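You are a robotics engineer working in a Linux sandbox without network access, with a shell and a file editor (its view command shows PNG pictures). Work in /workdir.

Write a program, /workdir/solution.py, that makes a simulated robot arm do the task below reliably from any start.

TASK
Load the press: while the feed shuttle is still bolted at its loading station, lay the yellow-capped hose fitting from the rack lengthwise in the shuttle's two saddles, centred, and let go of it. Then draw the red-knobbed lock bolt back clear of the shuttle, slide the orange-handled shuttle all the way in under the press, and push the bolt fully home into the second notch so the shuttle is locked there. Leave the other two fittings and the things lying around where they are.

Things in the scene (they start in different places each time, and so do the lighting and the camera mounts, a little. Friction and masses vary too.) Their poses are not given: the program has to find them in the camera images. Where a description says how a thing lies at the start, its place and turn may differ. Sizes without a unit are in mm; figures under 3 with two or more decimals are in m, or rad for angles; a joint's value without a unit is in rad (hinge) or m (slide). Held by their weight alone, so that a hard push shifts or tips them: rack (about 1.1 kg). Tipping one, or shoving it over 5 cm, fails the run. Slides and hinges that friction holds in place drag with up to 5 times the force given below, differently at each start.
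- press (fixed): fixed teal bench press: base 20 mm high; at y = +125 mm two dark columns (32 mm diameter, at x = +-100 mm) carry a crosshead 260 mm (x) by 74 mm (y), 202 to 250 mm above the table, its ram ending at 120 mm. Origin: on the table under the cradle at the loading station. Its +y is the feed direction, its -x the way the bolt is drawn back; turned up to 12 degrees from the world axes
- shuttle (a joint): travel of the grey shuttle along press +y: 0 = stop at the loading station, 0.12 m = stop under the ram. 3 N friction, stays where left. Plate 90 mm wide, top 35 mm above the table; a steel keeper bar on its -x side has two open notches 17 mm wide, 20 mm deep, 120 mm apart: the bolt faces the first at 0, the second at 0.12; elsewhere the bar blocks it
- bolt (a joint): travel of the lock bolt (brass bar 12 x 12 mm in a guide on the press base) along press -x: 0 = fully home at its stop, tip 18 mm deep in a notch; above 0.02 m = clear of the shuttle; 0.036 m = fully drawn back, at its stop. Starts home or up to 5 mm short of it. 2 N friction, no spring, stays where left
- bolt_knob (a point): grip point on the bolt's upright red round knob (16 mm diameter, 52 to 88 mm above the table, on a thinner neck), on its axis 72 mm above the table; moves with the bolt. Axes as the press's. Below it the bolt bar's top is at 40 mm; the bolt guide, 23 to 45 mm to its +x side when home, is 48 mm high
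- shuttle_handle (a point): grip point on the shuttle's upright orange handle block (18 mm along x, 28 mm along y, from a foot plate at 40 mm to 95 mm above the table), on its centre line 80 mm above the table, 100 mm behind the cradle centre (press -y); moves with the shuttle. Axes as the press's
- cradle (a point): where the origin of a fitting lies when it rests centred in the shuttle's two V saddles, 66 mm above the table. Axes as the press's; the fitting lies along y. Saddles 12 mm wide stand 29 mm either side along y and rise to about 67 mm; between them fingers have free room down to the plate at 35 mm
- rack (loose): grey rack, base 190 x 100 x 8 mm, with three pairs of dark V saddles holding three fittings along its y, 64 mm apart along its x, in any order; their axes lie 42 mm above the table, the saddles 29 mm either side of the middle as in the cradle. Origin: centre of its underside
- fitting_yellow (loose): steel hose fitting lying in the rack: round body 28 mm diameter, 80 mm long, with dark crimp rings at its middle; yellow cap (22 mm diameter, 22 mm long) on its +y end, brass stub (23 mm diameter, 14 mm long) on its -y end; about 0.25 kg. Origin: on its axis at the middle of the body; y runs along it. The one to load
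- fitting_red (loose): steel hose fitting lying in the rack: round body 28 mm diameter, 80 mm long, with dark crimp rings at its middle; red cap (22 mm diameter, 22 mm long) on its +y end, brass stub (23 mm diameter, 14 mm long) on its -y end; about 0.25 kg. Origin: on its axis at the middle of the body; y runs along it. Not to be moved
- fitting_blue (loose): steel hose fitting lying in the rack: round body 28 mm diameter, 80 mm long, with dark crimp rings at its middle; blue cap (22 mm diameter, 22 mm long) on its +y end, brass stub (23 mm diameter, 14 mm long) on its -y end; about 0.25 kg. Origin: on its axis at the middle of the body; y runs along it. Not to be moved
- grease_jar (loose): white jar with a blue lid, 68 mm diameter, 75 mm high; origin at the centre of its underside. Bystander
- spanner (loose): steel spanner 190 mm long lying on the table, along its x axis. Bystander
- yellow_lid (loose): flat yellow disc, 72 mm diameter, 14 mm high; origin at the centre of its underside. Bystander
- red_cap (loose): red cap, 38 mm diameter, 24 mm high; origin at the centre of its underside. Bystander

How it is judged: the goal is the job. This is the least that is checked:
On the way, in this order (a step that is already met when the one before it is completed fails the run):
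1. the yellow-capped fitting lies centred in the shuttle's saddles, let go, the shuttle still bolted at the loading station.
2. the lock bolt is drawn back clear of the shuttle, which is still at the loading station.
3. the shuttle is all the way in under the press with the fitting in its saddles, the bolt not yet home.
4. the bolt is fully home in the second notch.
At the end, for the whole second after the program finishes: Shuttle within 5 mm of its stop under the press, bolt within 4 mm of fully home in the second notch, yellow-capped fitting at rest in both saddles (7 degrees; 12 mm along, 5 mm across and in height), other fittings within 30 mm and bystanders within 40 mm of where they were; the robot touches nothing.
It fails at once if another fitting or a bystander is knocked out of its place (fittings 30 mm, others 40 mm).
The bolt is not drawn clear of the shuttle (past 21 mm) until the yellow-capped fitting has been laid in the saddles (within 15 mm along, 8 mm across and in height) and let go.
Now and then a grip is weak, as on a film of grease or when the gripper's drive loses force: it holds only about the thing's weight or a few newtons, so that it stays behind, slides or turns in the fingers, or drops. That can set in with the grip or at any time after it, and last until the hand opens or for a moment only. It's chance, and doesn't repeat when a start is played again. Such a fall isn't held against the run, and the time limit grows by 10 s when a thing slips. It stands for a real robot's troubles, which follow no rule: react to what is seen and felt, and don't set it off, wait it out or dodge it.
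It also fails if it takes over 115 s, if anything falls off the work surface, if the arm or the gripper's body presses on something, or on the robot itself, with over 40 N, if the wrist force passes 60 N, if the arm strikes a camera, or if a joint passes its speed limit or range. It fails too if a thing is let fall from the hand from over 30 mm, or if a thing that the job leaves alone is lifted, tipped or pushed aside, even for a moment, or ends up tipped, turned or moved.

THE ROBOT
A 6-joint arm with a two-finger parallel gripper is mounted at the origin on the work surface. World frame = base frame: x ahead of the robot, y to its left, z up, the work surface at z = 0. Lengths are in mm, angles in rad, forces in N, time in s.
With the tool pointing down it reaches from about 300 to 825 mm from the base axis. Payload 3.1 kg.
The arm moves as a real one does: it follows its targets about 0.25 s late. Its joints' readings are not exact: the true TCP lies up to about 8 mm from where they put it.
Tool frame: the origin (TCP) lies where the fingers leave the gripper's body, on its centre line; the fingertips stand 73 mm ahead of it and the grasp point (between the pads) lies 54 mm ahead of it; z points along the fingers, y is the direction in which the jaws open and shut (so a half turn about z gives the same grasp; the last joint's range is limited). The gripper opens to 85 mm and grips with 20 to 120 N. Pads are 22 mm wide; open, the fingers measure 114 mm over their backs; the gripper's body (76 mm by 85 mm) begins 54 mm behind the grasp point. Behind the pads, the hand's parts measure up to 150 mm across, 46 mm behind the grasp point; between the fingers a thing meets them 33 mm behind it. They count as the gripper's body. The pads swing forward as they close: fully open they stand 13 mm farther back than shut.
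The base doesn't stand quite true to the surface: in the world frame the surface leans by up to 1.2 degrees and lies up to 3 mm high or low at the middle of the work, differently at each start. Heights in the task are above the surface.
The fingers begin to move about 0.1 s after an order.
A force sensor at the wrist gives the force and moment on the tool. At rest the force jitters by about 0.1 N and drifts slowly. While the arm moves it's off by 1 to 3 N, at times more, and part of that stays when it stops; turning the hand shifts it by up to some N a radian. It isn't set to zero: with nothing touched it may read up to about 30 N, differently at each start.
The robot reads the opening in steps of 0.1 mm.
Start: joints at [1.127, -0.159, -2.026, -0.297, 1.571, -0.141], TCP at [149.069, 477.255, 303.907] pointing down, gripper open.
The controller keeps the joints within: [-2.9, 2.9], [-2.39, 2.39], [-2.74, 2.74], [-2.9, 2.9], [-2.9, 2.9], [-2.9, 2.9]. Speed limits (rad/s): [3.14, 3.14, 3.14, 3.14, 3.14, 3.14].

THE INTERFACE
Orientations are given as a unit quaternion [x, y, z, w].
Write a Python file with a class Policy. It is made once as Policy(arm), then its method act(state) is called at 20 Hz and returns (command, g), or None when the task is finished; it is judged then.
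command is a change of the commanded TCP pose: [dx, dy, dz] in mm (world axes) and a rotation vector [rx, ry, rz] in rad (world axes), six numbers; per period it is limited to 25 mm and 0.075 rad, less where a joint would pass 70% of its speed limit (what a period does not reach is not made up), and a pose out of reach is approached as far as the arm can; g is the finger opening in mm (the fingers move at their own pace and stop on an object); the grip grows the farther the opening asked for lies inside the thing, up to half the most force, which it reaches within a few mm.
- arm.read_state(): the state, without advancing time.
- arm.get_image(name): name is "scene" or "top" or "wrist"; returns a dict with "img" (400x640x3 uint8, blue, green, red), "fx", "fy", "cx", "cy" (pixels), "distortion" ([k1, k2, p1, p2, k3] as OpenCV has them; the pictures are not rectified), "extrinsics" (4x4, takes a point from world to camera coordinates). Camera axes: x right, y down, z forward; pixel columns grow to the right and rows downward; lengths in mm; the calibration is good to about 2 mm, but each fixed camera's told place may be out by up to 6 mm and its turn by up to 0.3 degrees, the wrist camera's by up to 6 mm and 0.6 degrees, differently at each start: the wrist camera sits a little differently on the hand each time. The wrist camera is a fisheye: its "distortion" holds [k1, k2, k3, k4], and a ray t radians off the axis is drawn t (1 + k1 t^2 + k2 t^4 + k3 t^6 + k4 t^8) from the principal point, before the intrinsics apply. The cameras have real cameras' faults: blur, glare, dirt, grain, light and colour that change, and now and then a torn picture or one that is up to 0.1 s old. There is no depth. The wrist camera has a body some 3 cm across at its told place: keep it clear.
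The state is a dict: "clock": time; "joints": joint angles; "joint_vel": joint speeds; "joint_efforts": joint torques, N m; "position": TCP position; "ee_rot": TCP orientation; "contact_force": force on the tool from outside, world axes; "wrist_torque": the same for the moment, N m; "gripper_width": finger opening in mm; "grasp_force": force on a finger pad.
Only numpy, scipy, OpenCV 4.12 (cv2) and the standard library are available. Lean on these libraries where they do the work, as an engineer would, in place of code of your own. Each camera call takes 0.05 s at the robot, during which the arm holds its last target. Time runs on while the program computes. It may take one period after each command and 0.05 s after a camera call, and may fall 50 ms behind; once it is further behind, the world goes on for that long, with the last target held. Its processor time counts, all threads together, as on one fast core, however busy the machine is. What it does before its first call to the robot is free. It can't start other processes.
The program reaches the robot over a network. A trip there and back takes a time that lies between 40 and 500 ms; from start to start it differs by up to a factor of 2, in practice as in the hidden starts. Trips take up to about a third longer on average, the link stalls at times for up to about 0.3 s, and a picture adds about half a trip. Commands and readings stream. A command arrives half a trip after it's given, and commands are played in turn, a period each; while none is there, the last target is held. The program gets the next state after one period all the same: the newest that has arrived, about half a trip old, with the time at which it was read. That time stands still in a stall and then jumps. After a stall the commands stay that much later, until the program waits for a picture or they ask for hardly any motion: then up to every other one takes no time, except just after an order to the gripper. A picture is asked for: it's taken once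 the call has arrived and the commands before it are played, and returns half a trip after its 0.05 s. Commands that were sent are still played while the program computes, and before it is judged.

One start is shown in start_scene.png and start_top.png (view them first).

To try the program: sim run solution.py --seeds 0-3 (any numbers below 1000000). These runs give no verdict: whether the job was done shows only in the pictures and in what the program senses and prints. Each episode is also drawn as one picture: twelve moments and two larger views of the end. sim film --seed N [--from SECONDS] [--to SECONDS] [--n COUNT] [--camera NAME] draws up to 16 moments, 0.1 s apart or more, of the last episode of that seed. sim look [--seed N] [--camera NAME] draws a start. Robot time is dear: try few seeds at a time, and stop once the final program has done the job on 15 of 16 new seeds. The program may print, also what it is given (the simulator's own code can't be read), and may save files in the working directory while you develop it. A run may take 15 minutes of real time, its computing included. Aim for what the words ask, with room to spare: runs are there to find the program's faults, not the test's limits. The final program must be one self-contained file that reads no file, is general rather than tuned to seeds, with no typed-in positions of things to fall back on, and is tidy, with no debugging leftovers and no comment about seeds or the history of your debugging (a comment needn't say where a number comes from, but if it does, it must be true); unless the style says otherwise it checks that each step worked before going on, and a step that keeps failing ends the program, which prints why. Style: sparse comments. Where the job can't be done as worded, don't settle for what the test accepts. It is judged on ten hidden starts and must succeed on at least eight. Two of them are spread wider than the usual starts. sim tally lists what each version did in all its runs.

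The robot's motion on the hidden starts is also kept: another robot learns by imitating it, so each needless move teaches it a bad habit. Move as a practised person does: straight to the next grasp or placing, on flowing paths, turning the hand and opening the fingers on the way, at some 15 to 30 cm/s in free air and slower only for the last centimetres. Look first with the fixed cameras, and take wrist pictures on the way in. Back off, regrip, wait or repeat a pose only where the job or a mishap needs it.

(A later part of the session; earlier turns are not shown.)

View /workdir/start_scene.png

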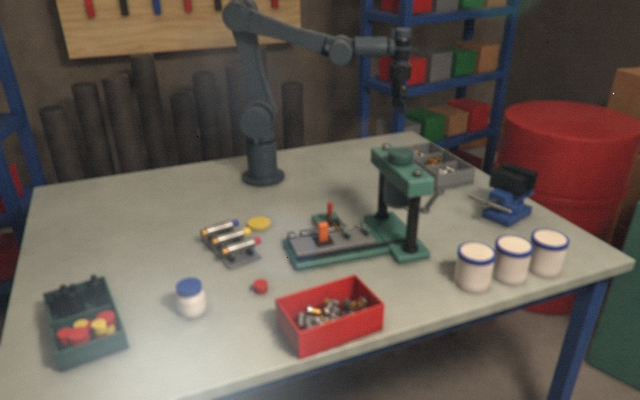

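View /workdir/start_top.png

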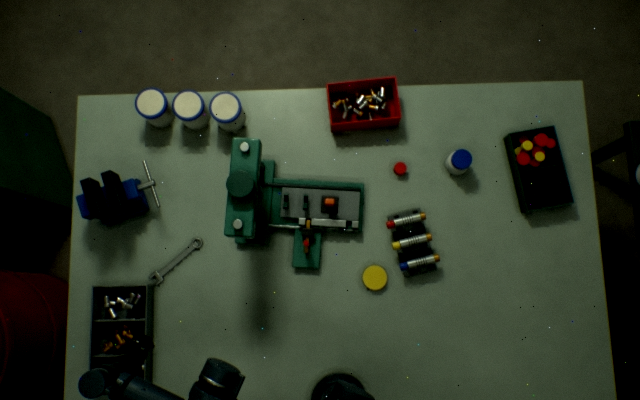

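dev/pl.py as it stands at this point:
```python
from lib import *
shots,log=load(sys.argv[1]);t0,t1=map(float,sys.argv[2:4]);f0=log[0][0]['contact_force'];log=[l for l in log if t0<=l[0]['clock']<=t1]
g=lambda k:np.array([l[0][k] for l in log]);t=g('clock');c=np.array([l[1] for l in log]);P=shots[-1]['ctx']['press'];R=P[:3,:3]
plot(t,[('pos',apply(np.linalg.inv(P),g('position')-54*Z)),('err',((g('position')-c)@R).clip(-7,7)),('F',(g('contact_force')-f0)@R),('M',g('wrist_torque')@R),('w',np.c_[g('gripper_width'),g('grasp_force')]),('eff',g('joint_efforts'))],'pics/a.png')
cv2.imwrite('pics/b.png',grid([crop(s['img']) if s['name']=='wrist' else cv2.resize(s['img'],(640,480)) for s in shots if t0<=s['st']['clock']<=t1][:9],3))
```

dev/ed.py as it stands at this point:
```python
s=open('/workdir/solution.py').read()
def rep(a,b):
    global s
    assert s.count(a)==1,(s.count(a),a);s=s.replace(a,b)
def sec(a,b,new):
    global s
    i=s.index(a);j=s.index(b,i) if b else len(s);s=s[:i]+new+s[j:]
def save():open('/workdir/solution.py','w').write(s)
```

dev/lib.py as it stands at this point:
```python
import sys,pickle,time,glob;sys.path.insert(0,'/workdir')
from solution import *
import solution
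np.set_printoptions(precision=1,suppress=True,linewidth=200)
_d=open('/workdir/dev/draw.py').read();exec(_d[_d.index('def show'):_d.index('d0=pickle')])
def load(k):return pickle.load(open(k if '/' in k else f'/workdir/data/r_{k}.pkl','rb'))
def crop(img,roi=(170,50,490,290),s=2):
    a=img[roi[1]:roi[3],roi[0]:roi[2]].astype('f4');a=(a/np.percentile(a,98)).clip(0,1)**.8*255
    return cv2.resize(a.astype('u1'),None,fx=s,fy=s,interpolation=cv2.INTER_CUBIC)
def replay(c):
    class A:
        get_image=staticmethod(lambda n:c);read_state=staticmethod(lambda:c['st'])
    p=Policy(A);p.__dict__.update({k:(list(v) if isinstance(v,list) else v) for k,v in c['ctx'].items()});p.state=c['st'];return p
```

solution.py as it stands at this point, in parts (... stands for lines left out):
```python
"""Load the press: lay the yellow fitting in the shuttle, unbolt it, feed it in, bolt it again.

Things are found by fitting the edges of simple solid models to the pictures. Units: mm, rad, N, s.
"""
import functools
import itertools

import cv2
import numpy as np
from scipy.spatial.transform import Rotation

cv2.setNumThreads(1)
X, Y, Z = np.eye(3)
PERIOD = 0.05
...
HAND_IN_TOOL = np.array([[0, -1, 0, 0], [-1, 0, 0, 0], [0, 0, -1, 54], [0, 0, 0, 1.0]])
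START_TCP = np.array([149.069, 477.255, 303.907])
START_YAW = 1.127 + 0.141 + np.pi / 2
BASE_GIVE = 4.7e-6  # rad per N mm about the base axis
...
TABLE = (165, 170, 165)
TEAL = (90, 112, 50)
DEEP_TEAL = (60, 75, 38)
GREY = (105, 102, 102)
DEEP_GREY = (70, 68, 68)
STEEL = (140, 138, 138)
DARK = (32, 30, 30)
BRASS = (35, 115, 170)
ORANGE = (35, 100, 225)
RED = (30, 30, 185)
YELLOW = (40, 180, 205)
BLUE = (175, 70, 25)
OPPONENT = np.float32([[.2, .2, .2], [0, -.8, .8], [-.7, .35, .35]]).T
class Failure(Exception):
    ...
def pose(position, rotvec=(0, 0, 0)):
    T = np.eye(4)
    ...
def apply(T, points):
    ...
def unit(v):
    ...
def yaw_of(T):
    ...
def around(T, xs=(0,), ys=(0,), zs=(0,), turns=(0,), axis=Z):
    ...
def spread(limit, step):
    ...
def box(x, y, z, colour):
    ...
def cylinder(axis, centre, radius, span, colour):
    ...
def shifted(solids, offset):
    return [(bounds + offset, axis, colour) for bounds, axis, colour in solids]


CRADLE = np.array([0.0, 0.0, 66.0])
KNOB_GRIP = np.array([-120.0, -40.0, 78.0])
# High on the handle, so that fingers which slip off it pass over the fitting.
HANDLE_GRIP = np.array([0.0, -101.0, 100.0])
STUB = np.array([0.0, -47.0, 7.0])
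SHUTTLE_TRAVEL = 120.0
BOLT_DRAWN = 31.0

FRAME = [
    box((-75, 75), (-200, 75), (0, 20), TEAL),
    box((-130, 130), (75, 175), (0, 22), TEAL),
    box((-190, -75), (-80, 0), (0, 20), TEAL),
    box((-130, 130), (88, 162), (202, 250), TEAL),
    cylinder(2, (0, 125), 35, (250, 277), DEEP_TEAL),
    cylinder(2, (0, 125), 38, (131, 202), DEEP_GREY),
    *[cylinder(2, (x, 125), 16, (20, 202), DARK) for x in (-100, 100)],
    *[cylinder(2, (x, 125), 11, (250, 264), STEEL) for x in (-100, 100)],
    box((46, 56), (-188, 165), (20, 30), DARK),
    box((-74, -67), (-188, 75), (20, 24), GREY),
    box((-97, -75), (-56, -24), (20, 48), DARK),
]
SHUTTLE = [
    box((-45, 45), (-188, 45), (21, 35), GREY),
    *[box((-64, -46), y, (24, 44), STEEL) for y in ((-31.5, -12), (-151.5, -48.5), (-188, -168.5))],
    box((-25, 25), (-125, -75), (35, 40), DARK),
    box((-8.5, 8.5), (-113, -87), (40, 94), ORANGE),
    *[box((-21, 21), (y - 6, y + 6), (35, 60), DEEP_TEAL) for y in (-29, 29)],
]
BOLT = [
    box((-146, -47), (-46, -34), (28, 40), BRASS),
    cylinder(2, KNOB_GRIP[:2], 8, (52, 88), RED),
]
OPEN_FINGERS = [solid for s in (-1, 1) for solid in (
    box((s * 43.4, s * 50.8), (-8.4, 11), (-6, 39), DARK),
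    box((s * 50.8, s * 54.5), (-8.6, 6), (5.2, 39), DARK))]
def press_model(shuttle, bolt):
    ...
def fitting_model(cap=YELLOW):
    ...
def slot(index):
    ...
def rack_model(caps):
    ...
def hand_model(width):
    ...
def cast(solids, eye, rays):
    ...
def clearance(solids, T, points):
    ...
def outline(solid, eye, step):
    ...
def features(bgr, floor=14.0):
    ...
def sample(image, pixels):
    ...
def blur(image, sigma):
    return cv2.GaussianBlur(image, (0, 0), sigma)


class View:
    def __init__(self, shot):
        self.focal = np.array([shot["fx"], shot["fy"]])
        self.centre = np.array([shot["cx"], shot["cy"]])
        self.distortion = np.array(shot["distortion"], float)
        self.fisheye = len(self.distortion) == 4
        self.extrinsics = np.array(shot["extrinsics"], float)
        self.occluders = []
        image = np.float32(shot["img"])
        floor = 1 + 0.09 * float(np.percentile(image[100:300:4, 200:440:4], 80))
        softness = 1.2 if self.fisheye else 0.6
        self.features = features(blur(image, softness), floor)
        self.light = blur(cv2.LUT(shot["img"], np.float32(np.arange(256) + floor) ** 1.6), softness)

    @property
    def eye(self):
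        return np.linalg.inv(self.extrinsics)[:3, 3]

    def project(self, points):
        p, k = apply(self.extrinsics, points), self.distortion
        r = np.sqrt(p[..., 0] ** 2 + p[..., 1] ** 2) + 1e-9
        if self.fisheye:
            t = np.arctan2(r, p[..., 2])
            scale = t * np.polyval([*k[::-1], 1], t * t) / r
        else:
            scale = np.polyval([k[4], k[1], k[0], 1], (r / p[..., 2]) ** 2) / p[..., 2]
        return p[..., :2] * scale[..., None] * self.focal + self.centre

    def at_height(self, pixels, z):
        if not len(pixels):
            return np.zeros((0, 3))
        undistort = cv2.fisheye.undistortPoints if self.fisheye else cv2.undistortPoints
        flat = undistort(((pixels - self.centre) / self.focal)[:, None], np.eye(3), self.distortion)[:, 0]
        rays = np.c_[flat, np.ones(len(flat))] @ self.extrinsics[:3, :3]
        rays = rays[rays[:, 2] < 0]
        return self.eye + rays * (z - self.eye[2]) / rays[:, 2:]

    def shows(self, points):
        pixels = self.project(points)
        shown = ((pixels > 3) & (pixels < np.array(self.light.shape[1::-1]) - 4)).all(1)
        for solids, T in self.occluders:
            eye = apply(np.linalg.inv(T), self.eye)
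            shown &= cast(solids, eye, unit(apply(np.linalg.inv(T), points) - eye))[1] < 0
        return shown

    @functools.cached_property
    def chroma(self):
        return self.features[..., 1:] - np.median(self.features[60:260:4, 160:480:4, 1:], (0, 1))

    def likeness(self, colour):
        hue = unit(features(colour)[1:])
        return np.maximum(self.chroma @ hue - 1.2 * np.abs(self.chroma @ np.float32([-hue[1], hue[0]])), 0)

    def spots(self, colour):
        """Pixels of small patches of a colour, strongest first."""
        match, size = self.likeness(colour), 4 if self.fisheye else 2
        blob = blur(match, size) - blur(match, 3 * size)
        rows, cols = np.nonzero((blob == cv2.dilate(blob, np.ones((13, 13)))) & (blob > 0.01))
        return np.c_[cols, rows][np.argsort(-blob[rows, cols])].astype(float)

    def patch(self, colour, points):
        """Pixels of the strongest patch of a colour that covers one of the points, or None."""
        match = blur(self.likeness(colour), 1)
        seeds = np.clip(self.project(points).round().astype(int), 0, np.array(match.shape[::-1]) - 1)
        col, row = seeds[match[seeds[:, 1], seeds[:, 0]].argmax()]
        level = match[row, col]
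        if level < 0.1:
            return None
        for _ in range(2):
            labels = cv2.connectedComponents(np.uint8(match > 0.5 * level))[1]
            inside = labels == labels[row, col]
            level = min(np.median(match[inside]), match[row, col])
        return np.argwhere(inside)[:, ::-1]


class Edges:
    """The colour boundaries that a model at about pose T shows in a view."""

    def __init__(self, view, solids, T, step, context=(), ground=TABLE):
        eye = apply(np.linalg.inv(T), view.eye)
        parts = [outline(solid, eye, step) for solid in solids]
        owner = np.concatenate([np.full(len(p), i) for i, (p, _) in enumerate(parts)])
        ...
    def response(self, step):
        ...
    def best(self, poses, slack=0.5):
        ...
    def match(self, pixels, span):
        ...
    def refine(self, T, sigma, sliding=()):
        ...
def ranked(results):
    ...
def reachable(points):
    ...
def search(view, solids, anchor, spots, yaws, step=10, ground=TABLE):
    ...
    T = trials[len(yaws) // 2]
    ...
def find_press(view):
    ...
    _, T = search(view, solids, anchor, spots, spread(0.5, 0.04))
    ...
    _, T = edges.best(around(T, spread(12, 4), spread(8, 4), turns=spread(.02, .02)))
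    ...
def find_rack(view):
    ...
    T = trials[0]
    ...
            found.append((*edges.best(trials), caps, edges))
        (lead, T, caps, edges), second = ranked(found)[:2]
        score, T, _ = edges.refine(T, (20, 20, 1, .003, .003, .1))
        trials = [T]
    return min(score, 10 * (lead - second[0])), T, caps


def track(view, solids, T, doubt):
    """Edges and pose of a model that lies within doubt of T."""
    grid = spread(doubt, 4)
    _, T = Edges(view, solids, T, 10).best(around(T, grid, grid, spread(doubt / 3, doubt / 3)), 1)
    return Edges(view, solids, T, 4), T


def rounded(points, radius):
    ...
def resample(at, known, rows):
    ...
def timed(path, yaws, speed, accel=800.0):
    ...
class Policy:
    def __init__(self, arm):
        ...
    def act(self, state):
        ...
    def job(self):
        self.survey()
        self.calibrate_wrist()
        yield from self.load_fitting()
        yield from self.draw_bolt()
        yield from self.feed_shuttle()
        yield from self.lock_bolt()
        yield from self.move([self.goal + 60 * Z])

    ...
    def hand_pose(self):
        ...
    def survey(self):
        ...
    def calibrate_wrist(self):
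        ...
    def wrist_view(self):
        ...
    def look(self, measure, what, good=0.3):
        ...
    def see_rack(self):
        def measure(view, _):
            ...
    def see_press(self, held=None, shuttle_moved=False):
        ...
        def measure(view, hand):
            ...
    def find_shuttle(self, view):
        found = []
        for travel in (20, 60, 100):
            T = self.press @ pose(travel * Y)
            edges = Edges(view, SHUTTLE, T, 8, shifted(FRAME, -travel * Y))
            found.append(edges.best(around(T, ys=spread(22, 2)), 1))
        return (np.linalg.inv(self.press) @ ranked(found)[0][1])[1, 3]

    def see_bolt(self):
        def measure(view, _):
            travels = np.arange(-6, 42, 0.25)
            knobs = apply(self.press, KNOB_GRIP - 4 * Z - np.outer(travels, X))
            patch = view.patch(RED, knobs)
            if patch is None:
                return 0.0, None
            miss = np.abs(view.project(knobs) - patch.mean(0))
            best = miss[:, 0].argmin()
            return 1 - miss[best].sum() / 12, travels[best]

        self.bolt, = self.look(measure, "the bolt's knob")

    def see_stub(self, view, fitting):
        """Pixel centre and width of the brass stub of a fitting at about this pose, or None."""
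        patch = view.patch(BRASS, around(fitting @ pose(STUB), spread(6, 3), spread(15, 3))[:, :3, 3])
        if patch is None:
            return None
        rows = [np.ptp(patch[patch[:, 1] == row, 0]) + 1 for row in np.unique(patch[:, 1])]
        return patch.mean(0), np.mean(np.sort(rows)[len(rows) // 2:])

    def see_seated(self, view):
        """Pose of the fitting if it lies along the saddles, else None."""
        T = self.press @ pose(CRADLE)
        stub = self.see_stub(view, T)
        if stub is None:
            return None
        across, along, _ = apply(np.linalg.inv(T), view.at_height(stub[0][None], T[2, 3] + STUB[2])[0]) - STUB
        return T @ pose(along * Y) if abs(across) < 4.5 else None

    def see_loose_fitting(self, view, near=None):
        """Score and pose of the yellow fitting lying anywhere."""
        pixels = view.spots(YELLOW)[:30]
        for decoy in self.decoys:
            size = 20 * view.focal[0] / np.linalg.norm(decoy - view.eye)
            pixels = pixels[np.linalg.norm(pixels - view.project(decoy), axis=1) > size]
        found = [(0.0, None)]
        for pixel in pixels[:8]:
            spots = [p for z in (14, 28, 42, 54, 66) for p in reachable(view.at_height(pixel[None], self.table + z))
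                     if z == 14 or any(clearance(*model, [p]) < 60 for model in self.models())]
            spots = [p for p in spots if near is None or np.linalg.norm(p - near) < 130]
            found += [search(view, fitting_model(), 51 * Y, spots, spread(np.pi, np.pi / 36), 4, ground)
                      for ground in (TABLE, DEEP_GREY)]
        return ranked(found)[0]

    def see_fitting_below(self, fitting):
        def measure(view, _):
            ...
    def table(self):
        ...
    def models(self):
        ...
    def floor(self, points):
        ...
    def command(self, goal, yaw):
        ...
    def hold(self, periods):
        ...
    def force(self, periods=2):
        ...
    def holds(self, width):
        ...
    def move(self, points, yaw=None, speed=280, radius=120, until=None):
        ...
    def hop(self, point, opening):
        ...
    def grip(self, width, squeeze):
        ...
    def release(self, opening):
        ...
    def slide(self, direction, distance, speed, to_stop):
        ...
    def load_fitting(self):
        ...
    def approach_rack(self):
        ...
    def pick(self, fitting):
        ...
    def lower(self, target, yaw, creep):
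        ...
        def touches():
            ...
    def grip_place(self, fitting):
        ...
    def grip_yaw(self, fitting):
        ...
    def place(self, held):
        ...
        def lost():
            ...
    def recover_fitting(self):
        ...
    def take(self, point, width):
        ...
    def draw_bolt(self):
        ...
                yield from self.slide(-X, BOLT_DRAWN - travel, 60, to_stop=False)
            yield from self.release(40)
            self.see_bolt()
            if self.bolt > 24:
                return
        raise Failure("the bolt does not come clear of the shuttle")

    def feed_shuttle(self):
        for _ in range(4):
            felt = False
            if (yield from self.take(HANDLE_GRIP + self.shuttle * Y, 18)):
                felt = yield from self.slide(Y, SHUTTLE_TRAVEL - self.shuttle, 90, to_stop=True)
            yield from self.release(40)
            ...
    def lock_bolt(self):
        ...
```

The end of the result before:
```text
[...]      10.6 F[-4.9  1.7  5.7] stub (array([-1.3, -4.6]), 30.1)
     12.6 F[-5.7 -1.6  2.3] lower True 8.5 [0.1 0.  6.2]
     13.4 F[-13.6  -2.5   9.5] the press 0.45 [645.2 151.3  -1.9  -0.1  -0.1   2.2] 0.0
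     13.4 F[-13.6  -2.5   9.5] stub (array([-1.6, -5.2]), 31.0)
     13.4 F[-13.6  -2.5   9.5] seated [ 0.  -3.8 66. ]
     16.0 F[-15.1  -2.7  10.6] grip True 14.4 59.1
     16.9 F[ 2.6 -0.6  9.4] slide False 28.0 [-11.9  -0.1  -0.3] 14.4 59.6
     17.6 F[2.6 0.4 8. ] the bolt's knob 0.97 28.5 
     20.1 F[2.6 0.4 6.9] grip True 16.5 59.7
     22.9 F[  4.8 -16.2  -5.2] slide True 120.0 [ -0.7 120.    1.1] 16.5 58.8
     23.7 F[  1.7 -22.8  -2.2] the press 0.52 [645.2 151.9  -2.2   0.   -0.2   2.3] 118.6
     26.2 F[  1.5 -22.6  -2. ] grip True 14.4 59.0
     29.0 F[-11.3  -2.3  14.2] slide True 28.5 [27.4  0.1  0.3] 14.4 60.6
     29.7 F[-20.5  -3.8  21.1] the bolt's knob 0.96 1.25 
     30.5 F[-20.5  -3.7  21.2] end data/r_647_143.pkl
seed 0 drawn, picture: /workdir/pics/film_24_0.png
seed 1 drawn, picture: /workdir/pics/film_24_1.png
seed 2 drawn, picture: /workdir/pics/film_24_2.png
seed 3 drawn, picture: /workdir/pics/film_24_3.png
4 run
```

```bash
cd /workdir; python3 dev/pl.py 608_-19 4 28; cp pics/b.png pics/c.png;  python3 dev/pl.py 608_-19 32 47
```

View /workdir/pics/a.png

View /workdir/pics/c.png

View /workdir/pics/film_24_3.png

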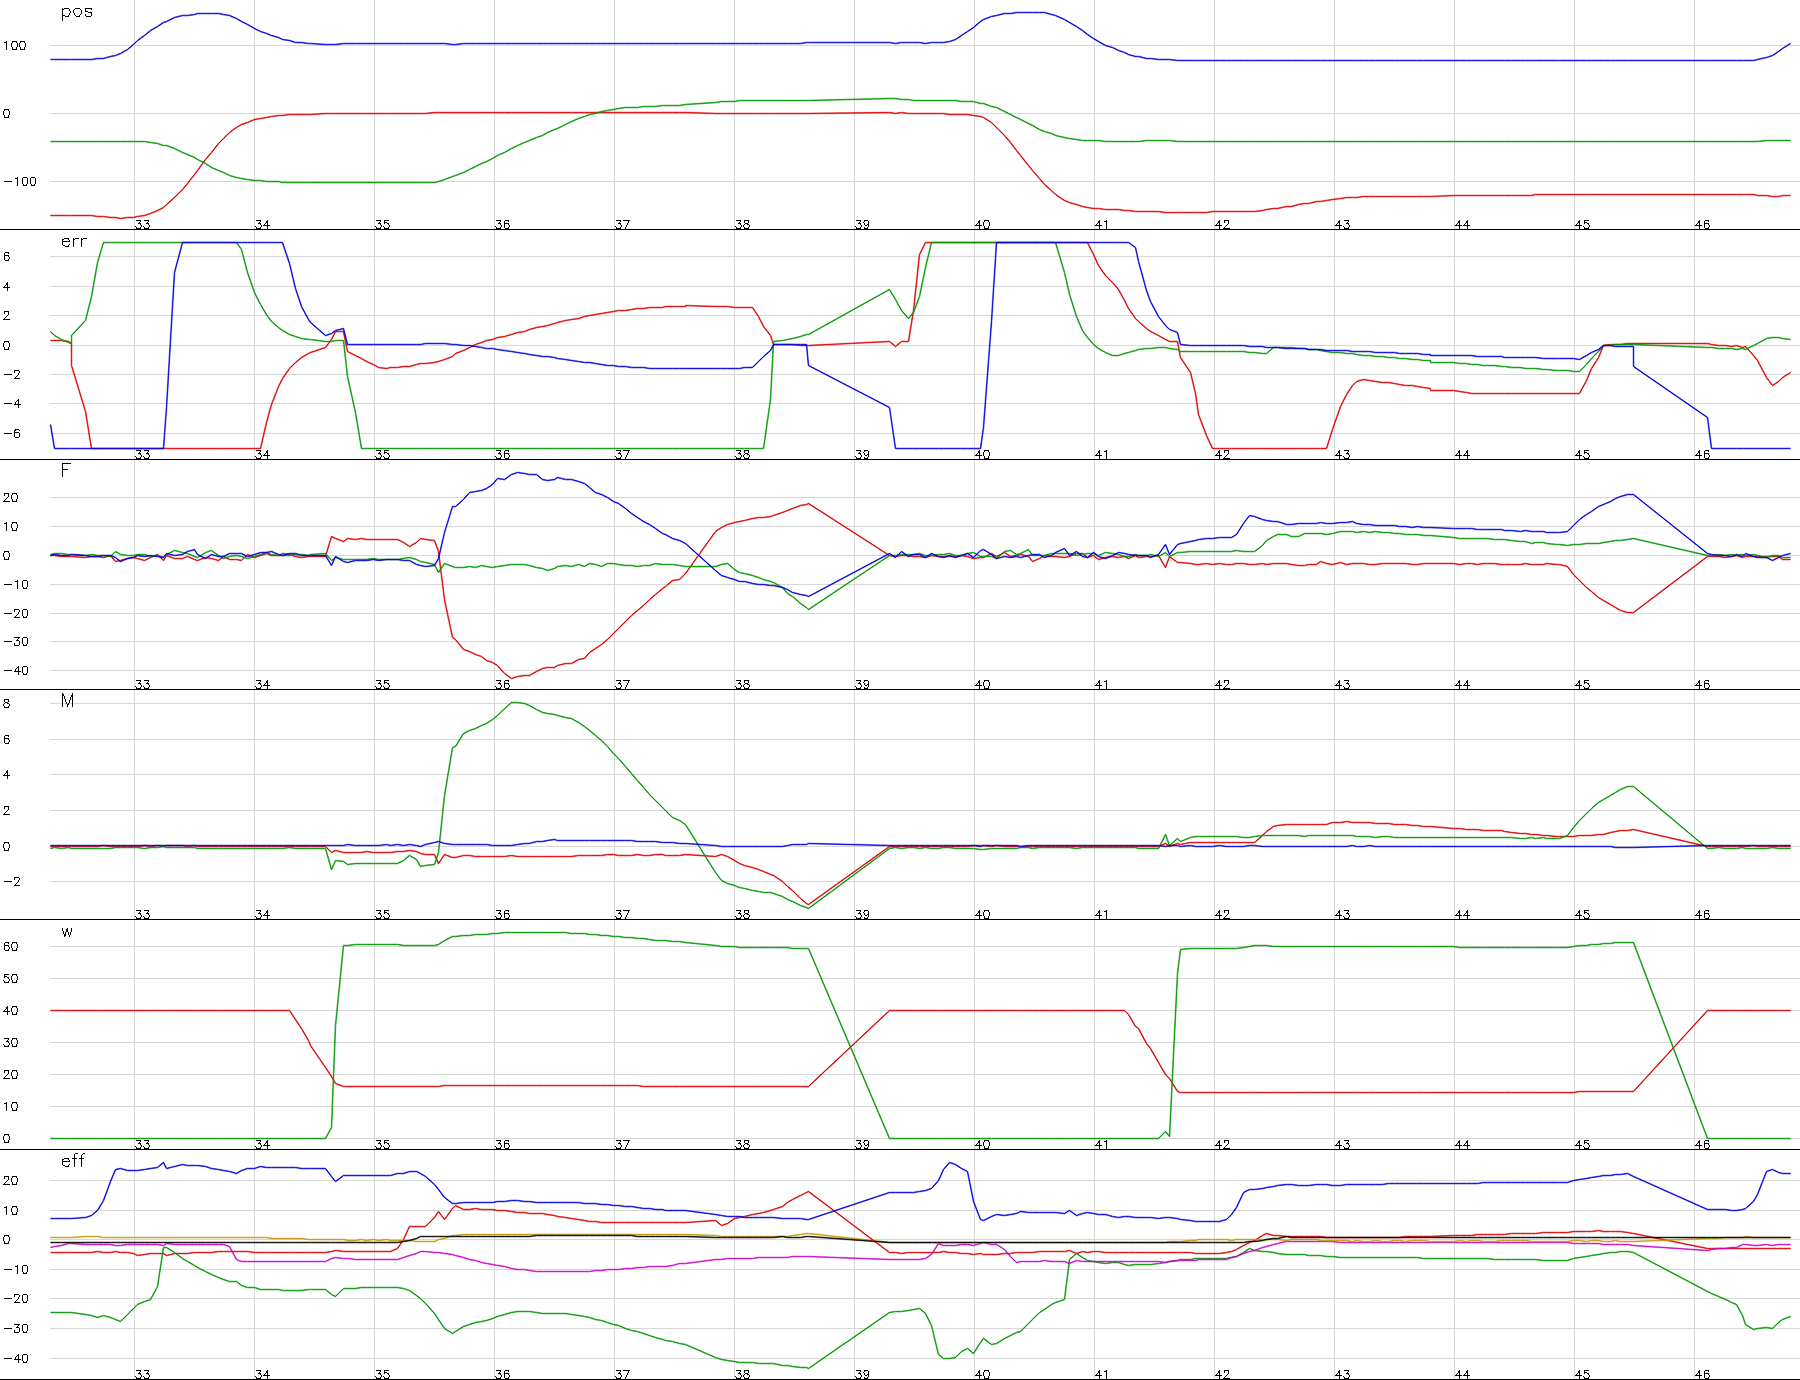

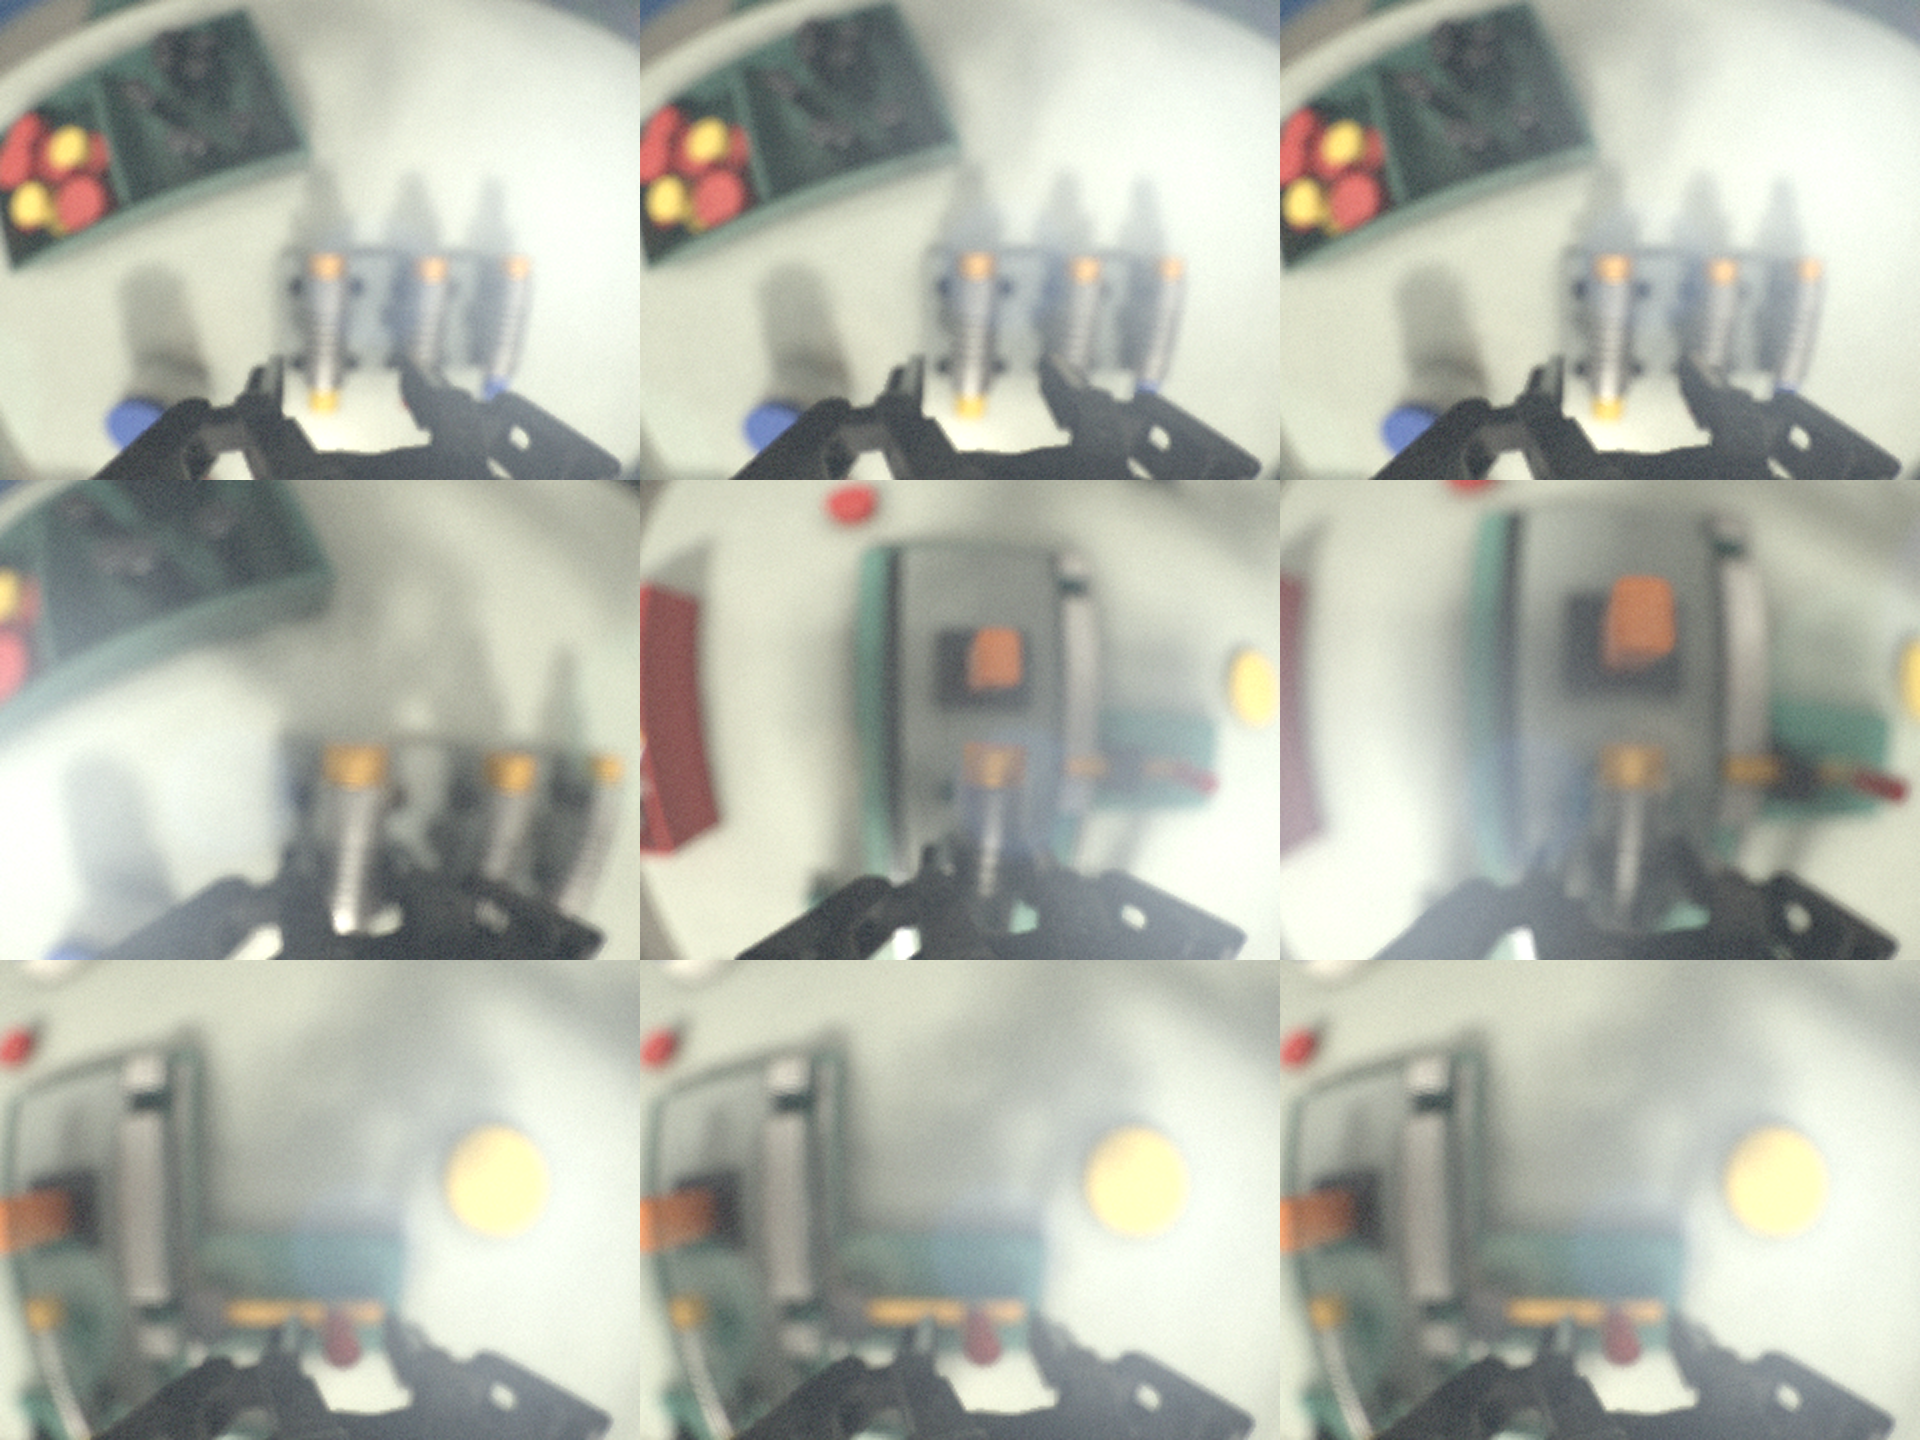

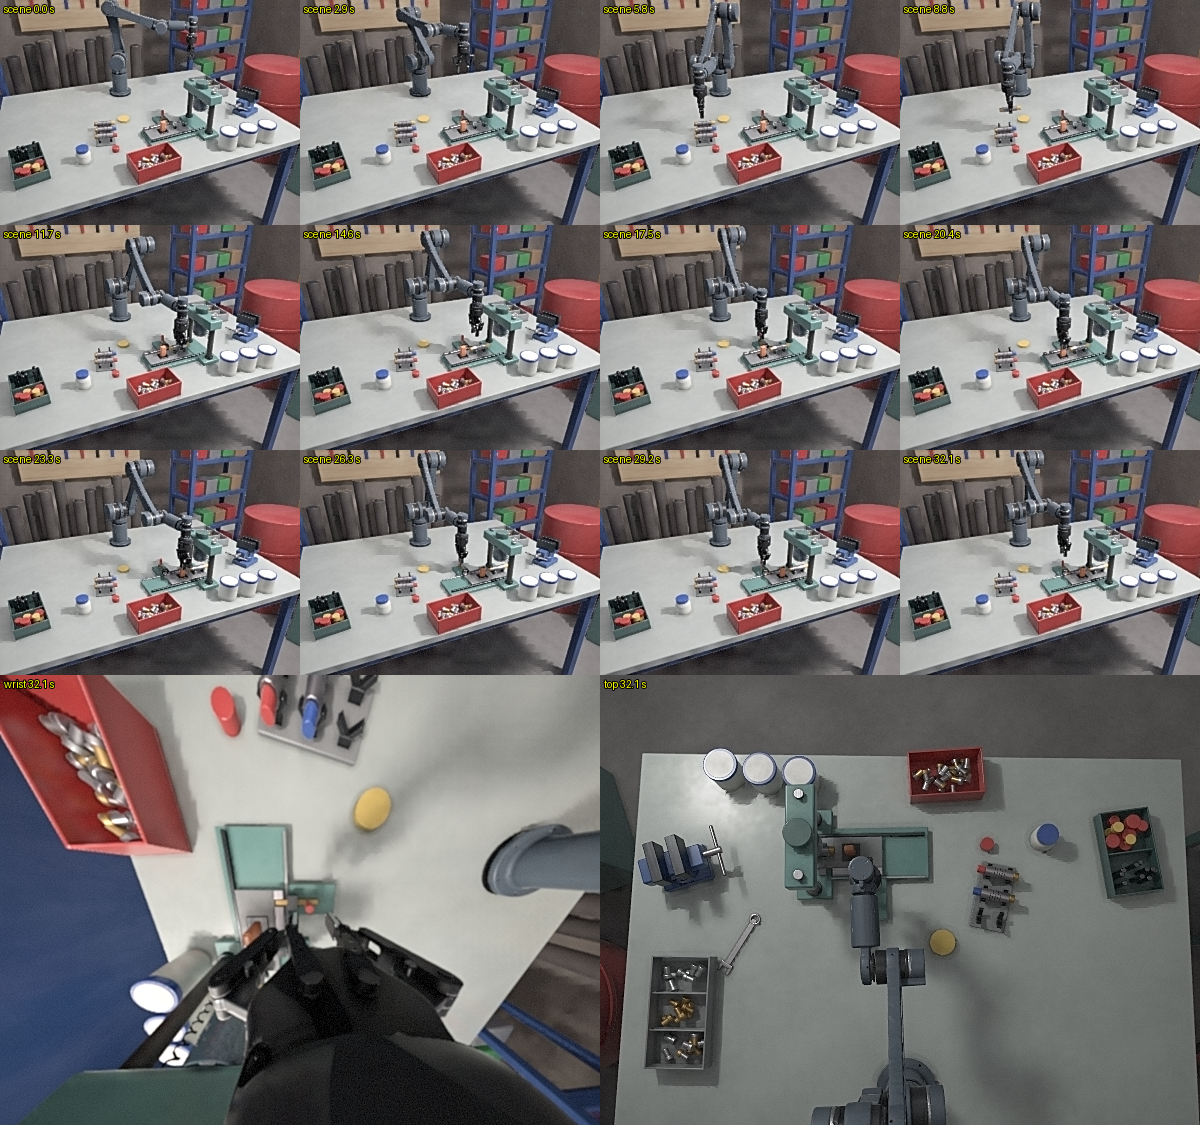

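```bash
cd /workdir/dev; python3 - <<'E'
from ed import *
sec('    @functools','class Edges','''    def spots(self, colour):
        """Pixels of small patches of a colour, strongest first."""
        hue, size = unit(features(colour)[1:]), 4 if self.fisheye else 2
        chroma = self.features[..., 1:] - np.median(self.features[100:300:4, 160:480:4, 1:], (0, 1))
        match = np.maximum(chroma @ hue - 1.2 * np.abs(chroma @ np.float32([-hue[1], hue[0]])), 0)
        blob = blur(match, size) - blur(match, 3 * size)
        rows, cols = np.nonzero((blob == cv2.dilate(blob, np.ones((13, 13)))) & (blob > 0.01))
        return np.c_[cols, rows][np.argsort(-blob[rows, cols])].astype(float)

    def patch(self, tint, T, half, border, reach):
        """Score and offset of a tinted rectangle in the xy plane of T, by contrast with its border."""
        x, y = np.meshgrid(*(spread(h + b + r, 0.5) for h, b, r in zip(half, border, reach)))
        plane = sample(self.image, self.project(apply(T, np.dstack([x, y, 0 * x])))) @ np.float32(tint)
        x, y = np.meshgrid(*(spread(h + b, 0.5) for h, b in zip(half, border)))
        template = blur(np.float32((np.abs(x) <= half[0]) & (np.abs(y) <= half[1])), 4)
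        _, score, _, place = cv2.minMaxLoc(cv2.matchTemplate(blur(plane, 2), template, cv2.TM_CCOEFF_NORMED))
        return score, np.r_[np.array(place) / 2 - reach, 0]


''')
rep('import functools\n','')
rep('''        image = np.float32(shot["img"])
''','''        self.image = image = np.float32(shot["img"])
''')
rep('def track(','''def find_stub(view, fitting):
    """Score and offset of the brass stub from where it would be on a fitting at this pose."""
    return view.patch((-1, .3, .7), fitting @ pose((0, -47, 4)), (11, 7), (8, 7), (8, 24))


def stub_height(view, fitting):
    """How much higher than on a fitting at this pose the stub seems to be, going by its size."""
    heights = spread(18, 6)
    scores = [find_stub(view, fitting @ pose(z * Z))[0] for z in heights]
    fine = spread(18, 0.5)
    return fine[np.polyval(np.polyfit(heights, scores, 2), fine).argmax()]


def track(''')
rep('STUB = np.array([0.0, -47.0, 7.0])\n','')
sec('    def see_bolt','    def see_loose','''    def see_bolt(self):
        def measure(view, _):
            knob_top = self.press @ pose(KNOB_GRIP + (-18, 0, 6))
            score, offset = view.patch((0, -1, 1), knob_top, (7, 3), (10, 0), (24, 0))
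            return score, 18 - offset[0]

        self.bolt, = self.look(measure, "the bolt's knob", 0.7)

    def see_seated(self, view):
        """Pose of the fitting if it lies along the saddles, else None."""
        T = self.press @ pose(CRADLE)
        for again in range(3):
            score, offset = find_stub(self.wrist_view()[0] if again else view, T)
            if score > 0.55 and abs(offset[0]) < 4:
                return T @ pose(offset * Y)
        return None

''')
save()
E
cat > t8.py <<'E'
from lib import *
for f in sorted(glob.glob('../data/r_*.pkl')):
    shots,log=load(f);print(f)
    for c in shots:
        if c['name']!='wrist' or c['ctx']['mount'] is None:continue
        w=c['who'];p=replay(c);v,h=p.wrist_view();t=time.process_time()
        if 'see_bolt' in w:
            print('  bolt',v.patch((0,-1,1),p.press@pose(KNOB_GRIP+(-18,0,6)),(7,3),(10,0),(24,0))[0],p.see_bolt() or p.bolt,-120-apply(np.linalg.inv(p.press),h[:3,3])[0])
        elif 'place' in w:
            T=h if c['st']['gripper_width']<30 else p.press@pose(CRADLE)
            print('  stub',w[1],round(c['st']['gripper_width']),find_stub(v,T),stub_height(v,T),round(time.process_time()-t,3))
        elif 'feed_shuttle' in w:print('  fed',find_stub(v,p.press@pose(CRADLE+120*Y)))
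E
OMP_NUM_THREADS=1 python3 t8.py
```

```text
../data/r_570_215.pkl
  stub place 26 (0.9362319707870483, array([-1. , -1.5,  0. ])) -10.5 0.055
  stub look 26 (0.8818702101707458, array([-1., -1.,  0.])) -11.0 0.049
  stub look 48 (0.8764519095420837, array([ 0.5, -1.5,  0. ])) -13.0 0.055
  bolt 0.9837448000907898 28.0 30.594308419659114
  fed (0.735600471496582, array([ 0.5, -5. ,  0. ]))
  bolt 0.9807095527648926 -1.0 -1.0860106294666139
../data/r_571_147.pkl
  stub place 26 (0.9539375901222229, array([-0.5, -1. ,  0. ])) -5.0 0.062
  stub look 26 (0.9517252445220947, array([ 0. , -1.5,  0. ])) -5.5 0.06
  stub look 48 (0.9570940136909485, array([ 0., -1.,  0.])) -4.5 0.063
  bolt 0.9115270972251892 26.5 29.811320465302515
  fed (0.6153959035873413, array([-5.5,  4.5,  0. ]))
  bolt 0.9419119954109192 0.0 -1.7543512394627783
../data/r_608_-19.pkl
  stub place 26 (0.9292688369750977, array([-1. ,  0.5,  0. ])) -9.0 0.056
  stub look 26 (0.8926988244056702, array([1., 0., 0.])) -7.0 0.05
  stub look 48 (0.9080430269241333, array([0.5, 0. , 0. ])) -9.5 0.053
  bolt 0.9764127135276794 27.5 30.210971399172138
  bolt 0.9815840721130371 27.5 29.758208516572154
  bolt 0.9802653193473816 27.5 29.938287756672707
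  bolt 0.9720265865325928 28.0 30.79267175175329
  bolt 0.9750018119812012 28.0 30.425513721985737
  bolt 0.9735941886901855 28.0 30.811560238333357
  bolt 0.9826517701148987 27.5 30.35209429968114
  fed (0.607627809047699, array([-1. ,  7.5,  0. ]))
  bolt 0.9856511950492859 -1.0 -0.797251799500259
../data/r_647_143.pkl
  stub place 26 (0.9688727855682373, array([ 0. , -2.5,  0. ])) -10.0 0.049
  stub look 26 (0.9548832178115845, array([ 0.5, -3. ,  0. ])) -8.0 0.046
  stub look 48 (0.9563115835189819, array([ 0.5, -3. ,  0. ])) -7.0 0.05
  bolt 0.9930629134178162 28.5 30.743638630597786
  fed (0.7110267877578735, array([-1.5, -1.5,  0. ]))
  bolt 0.9906337857246399 1.5 0.4915798136041758
```

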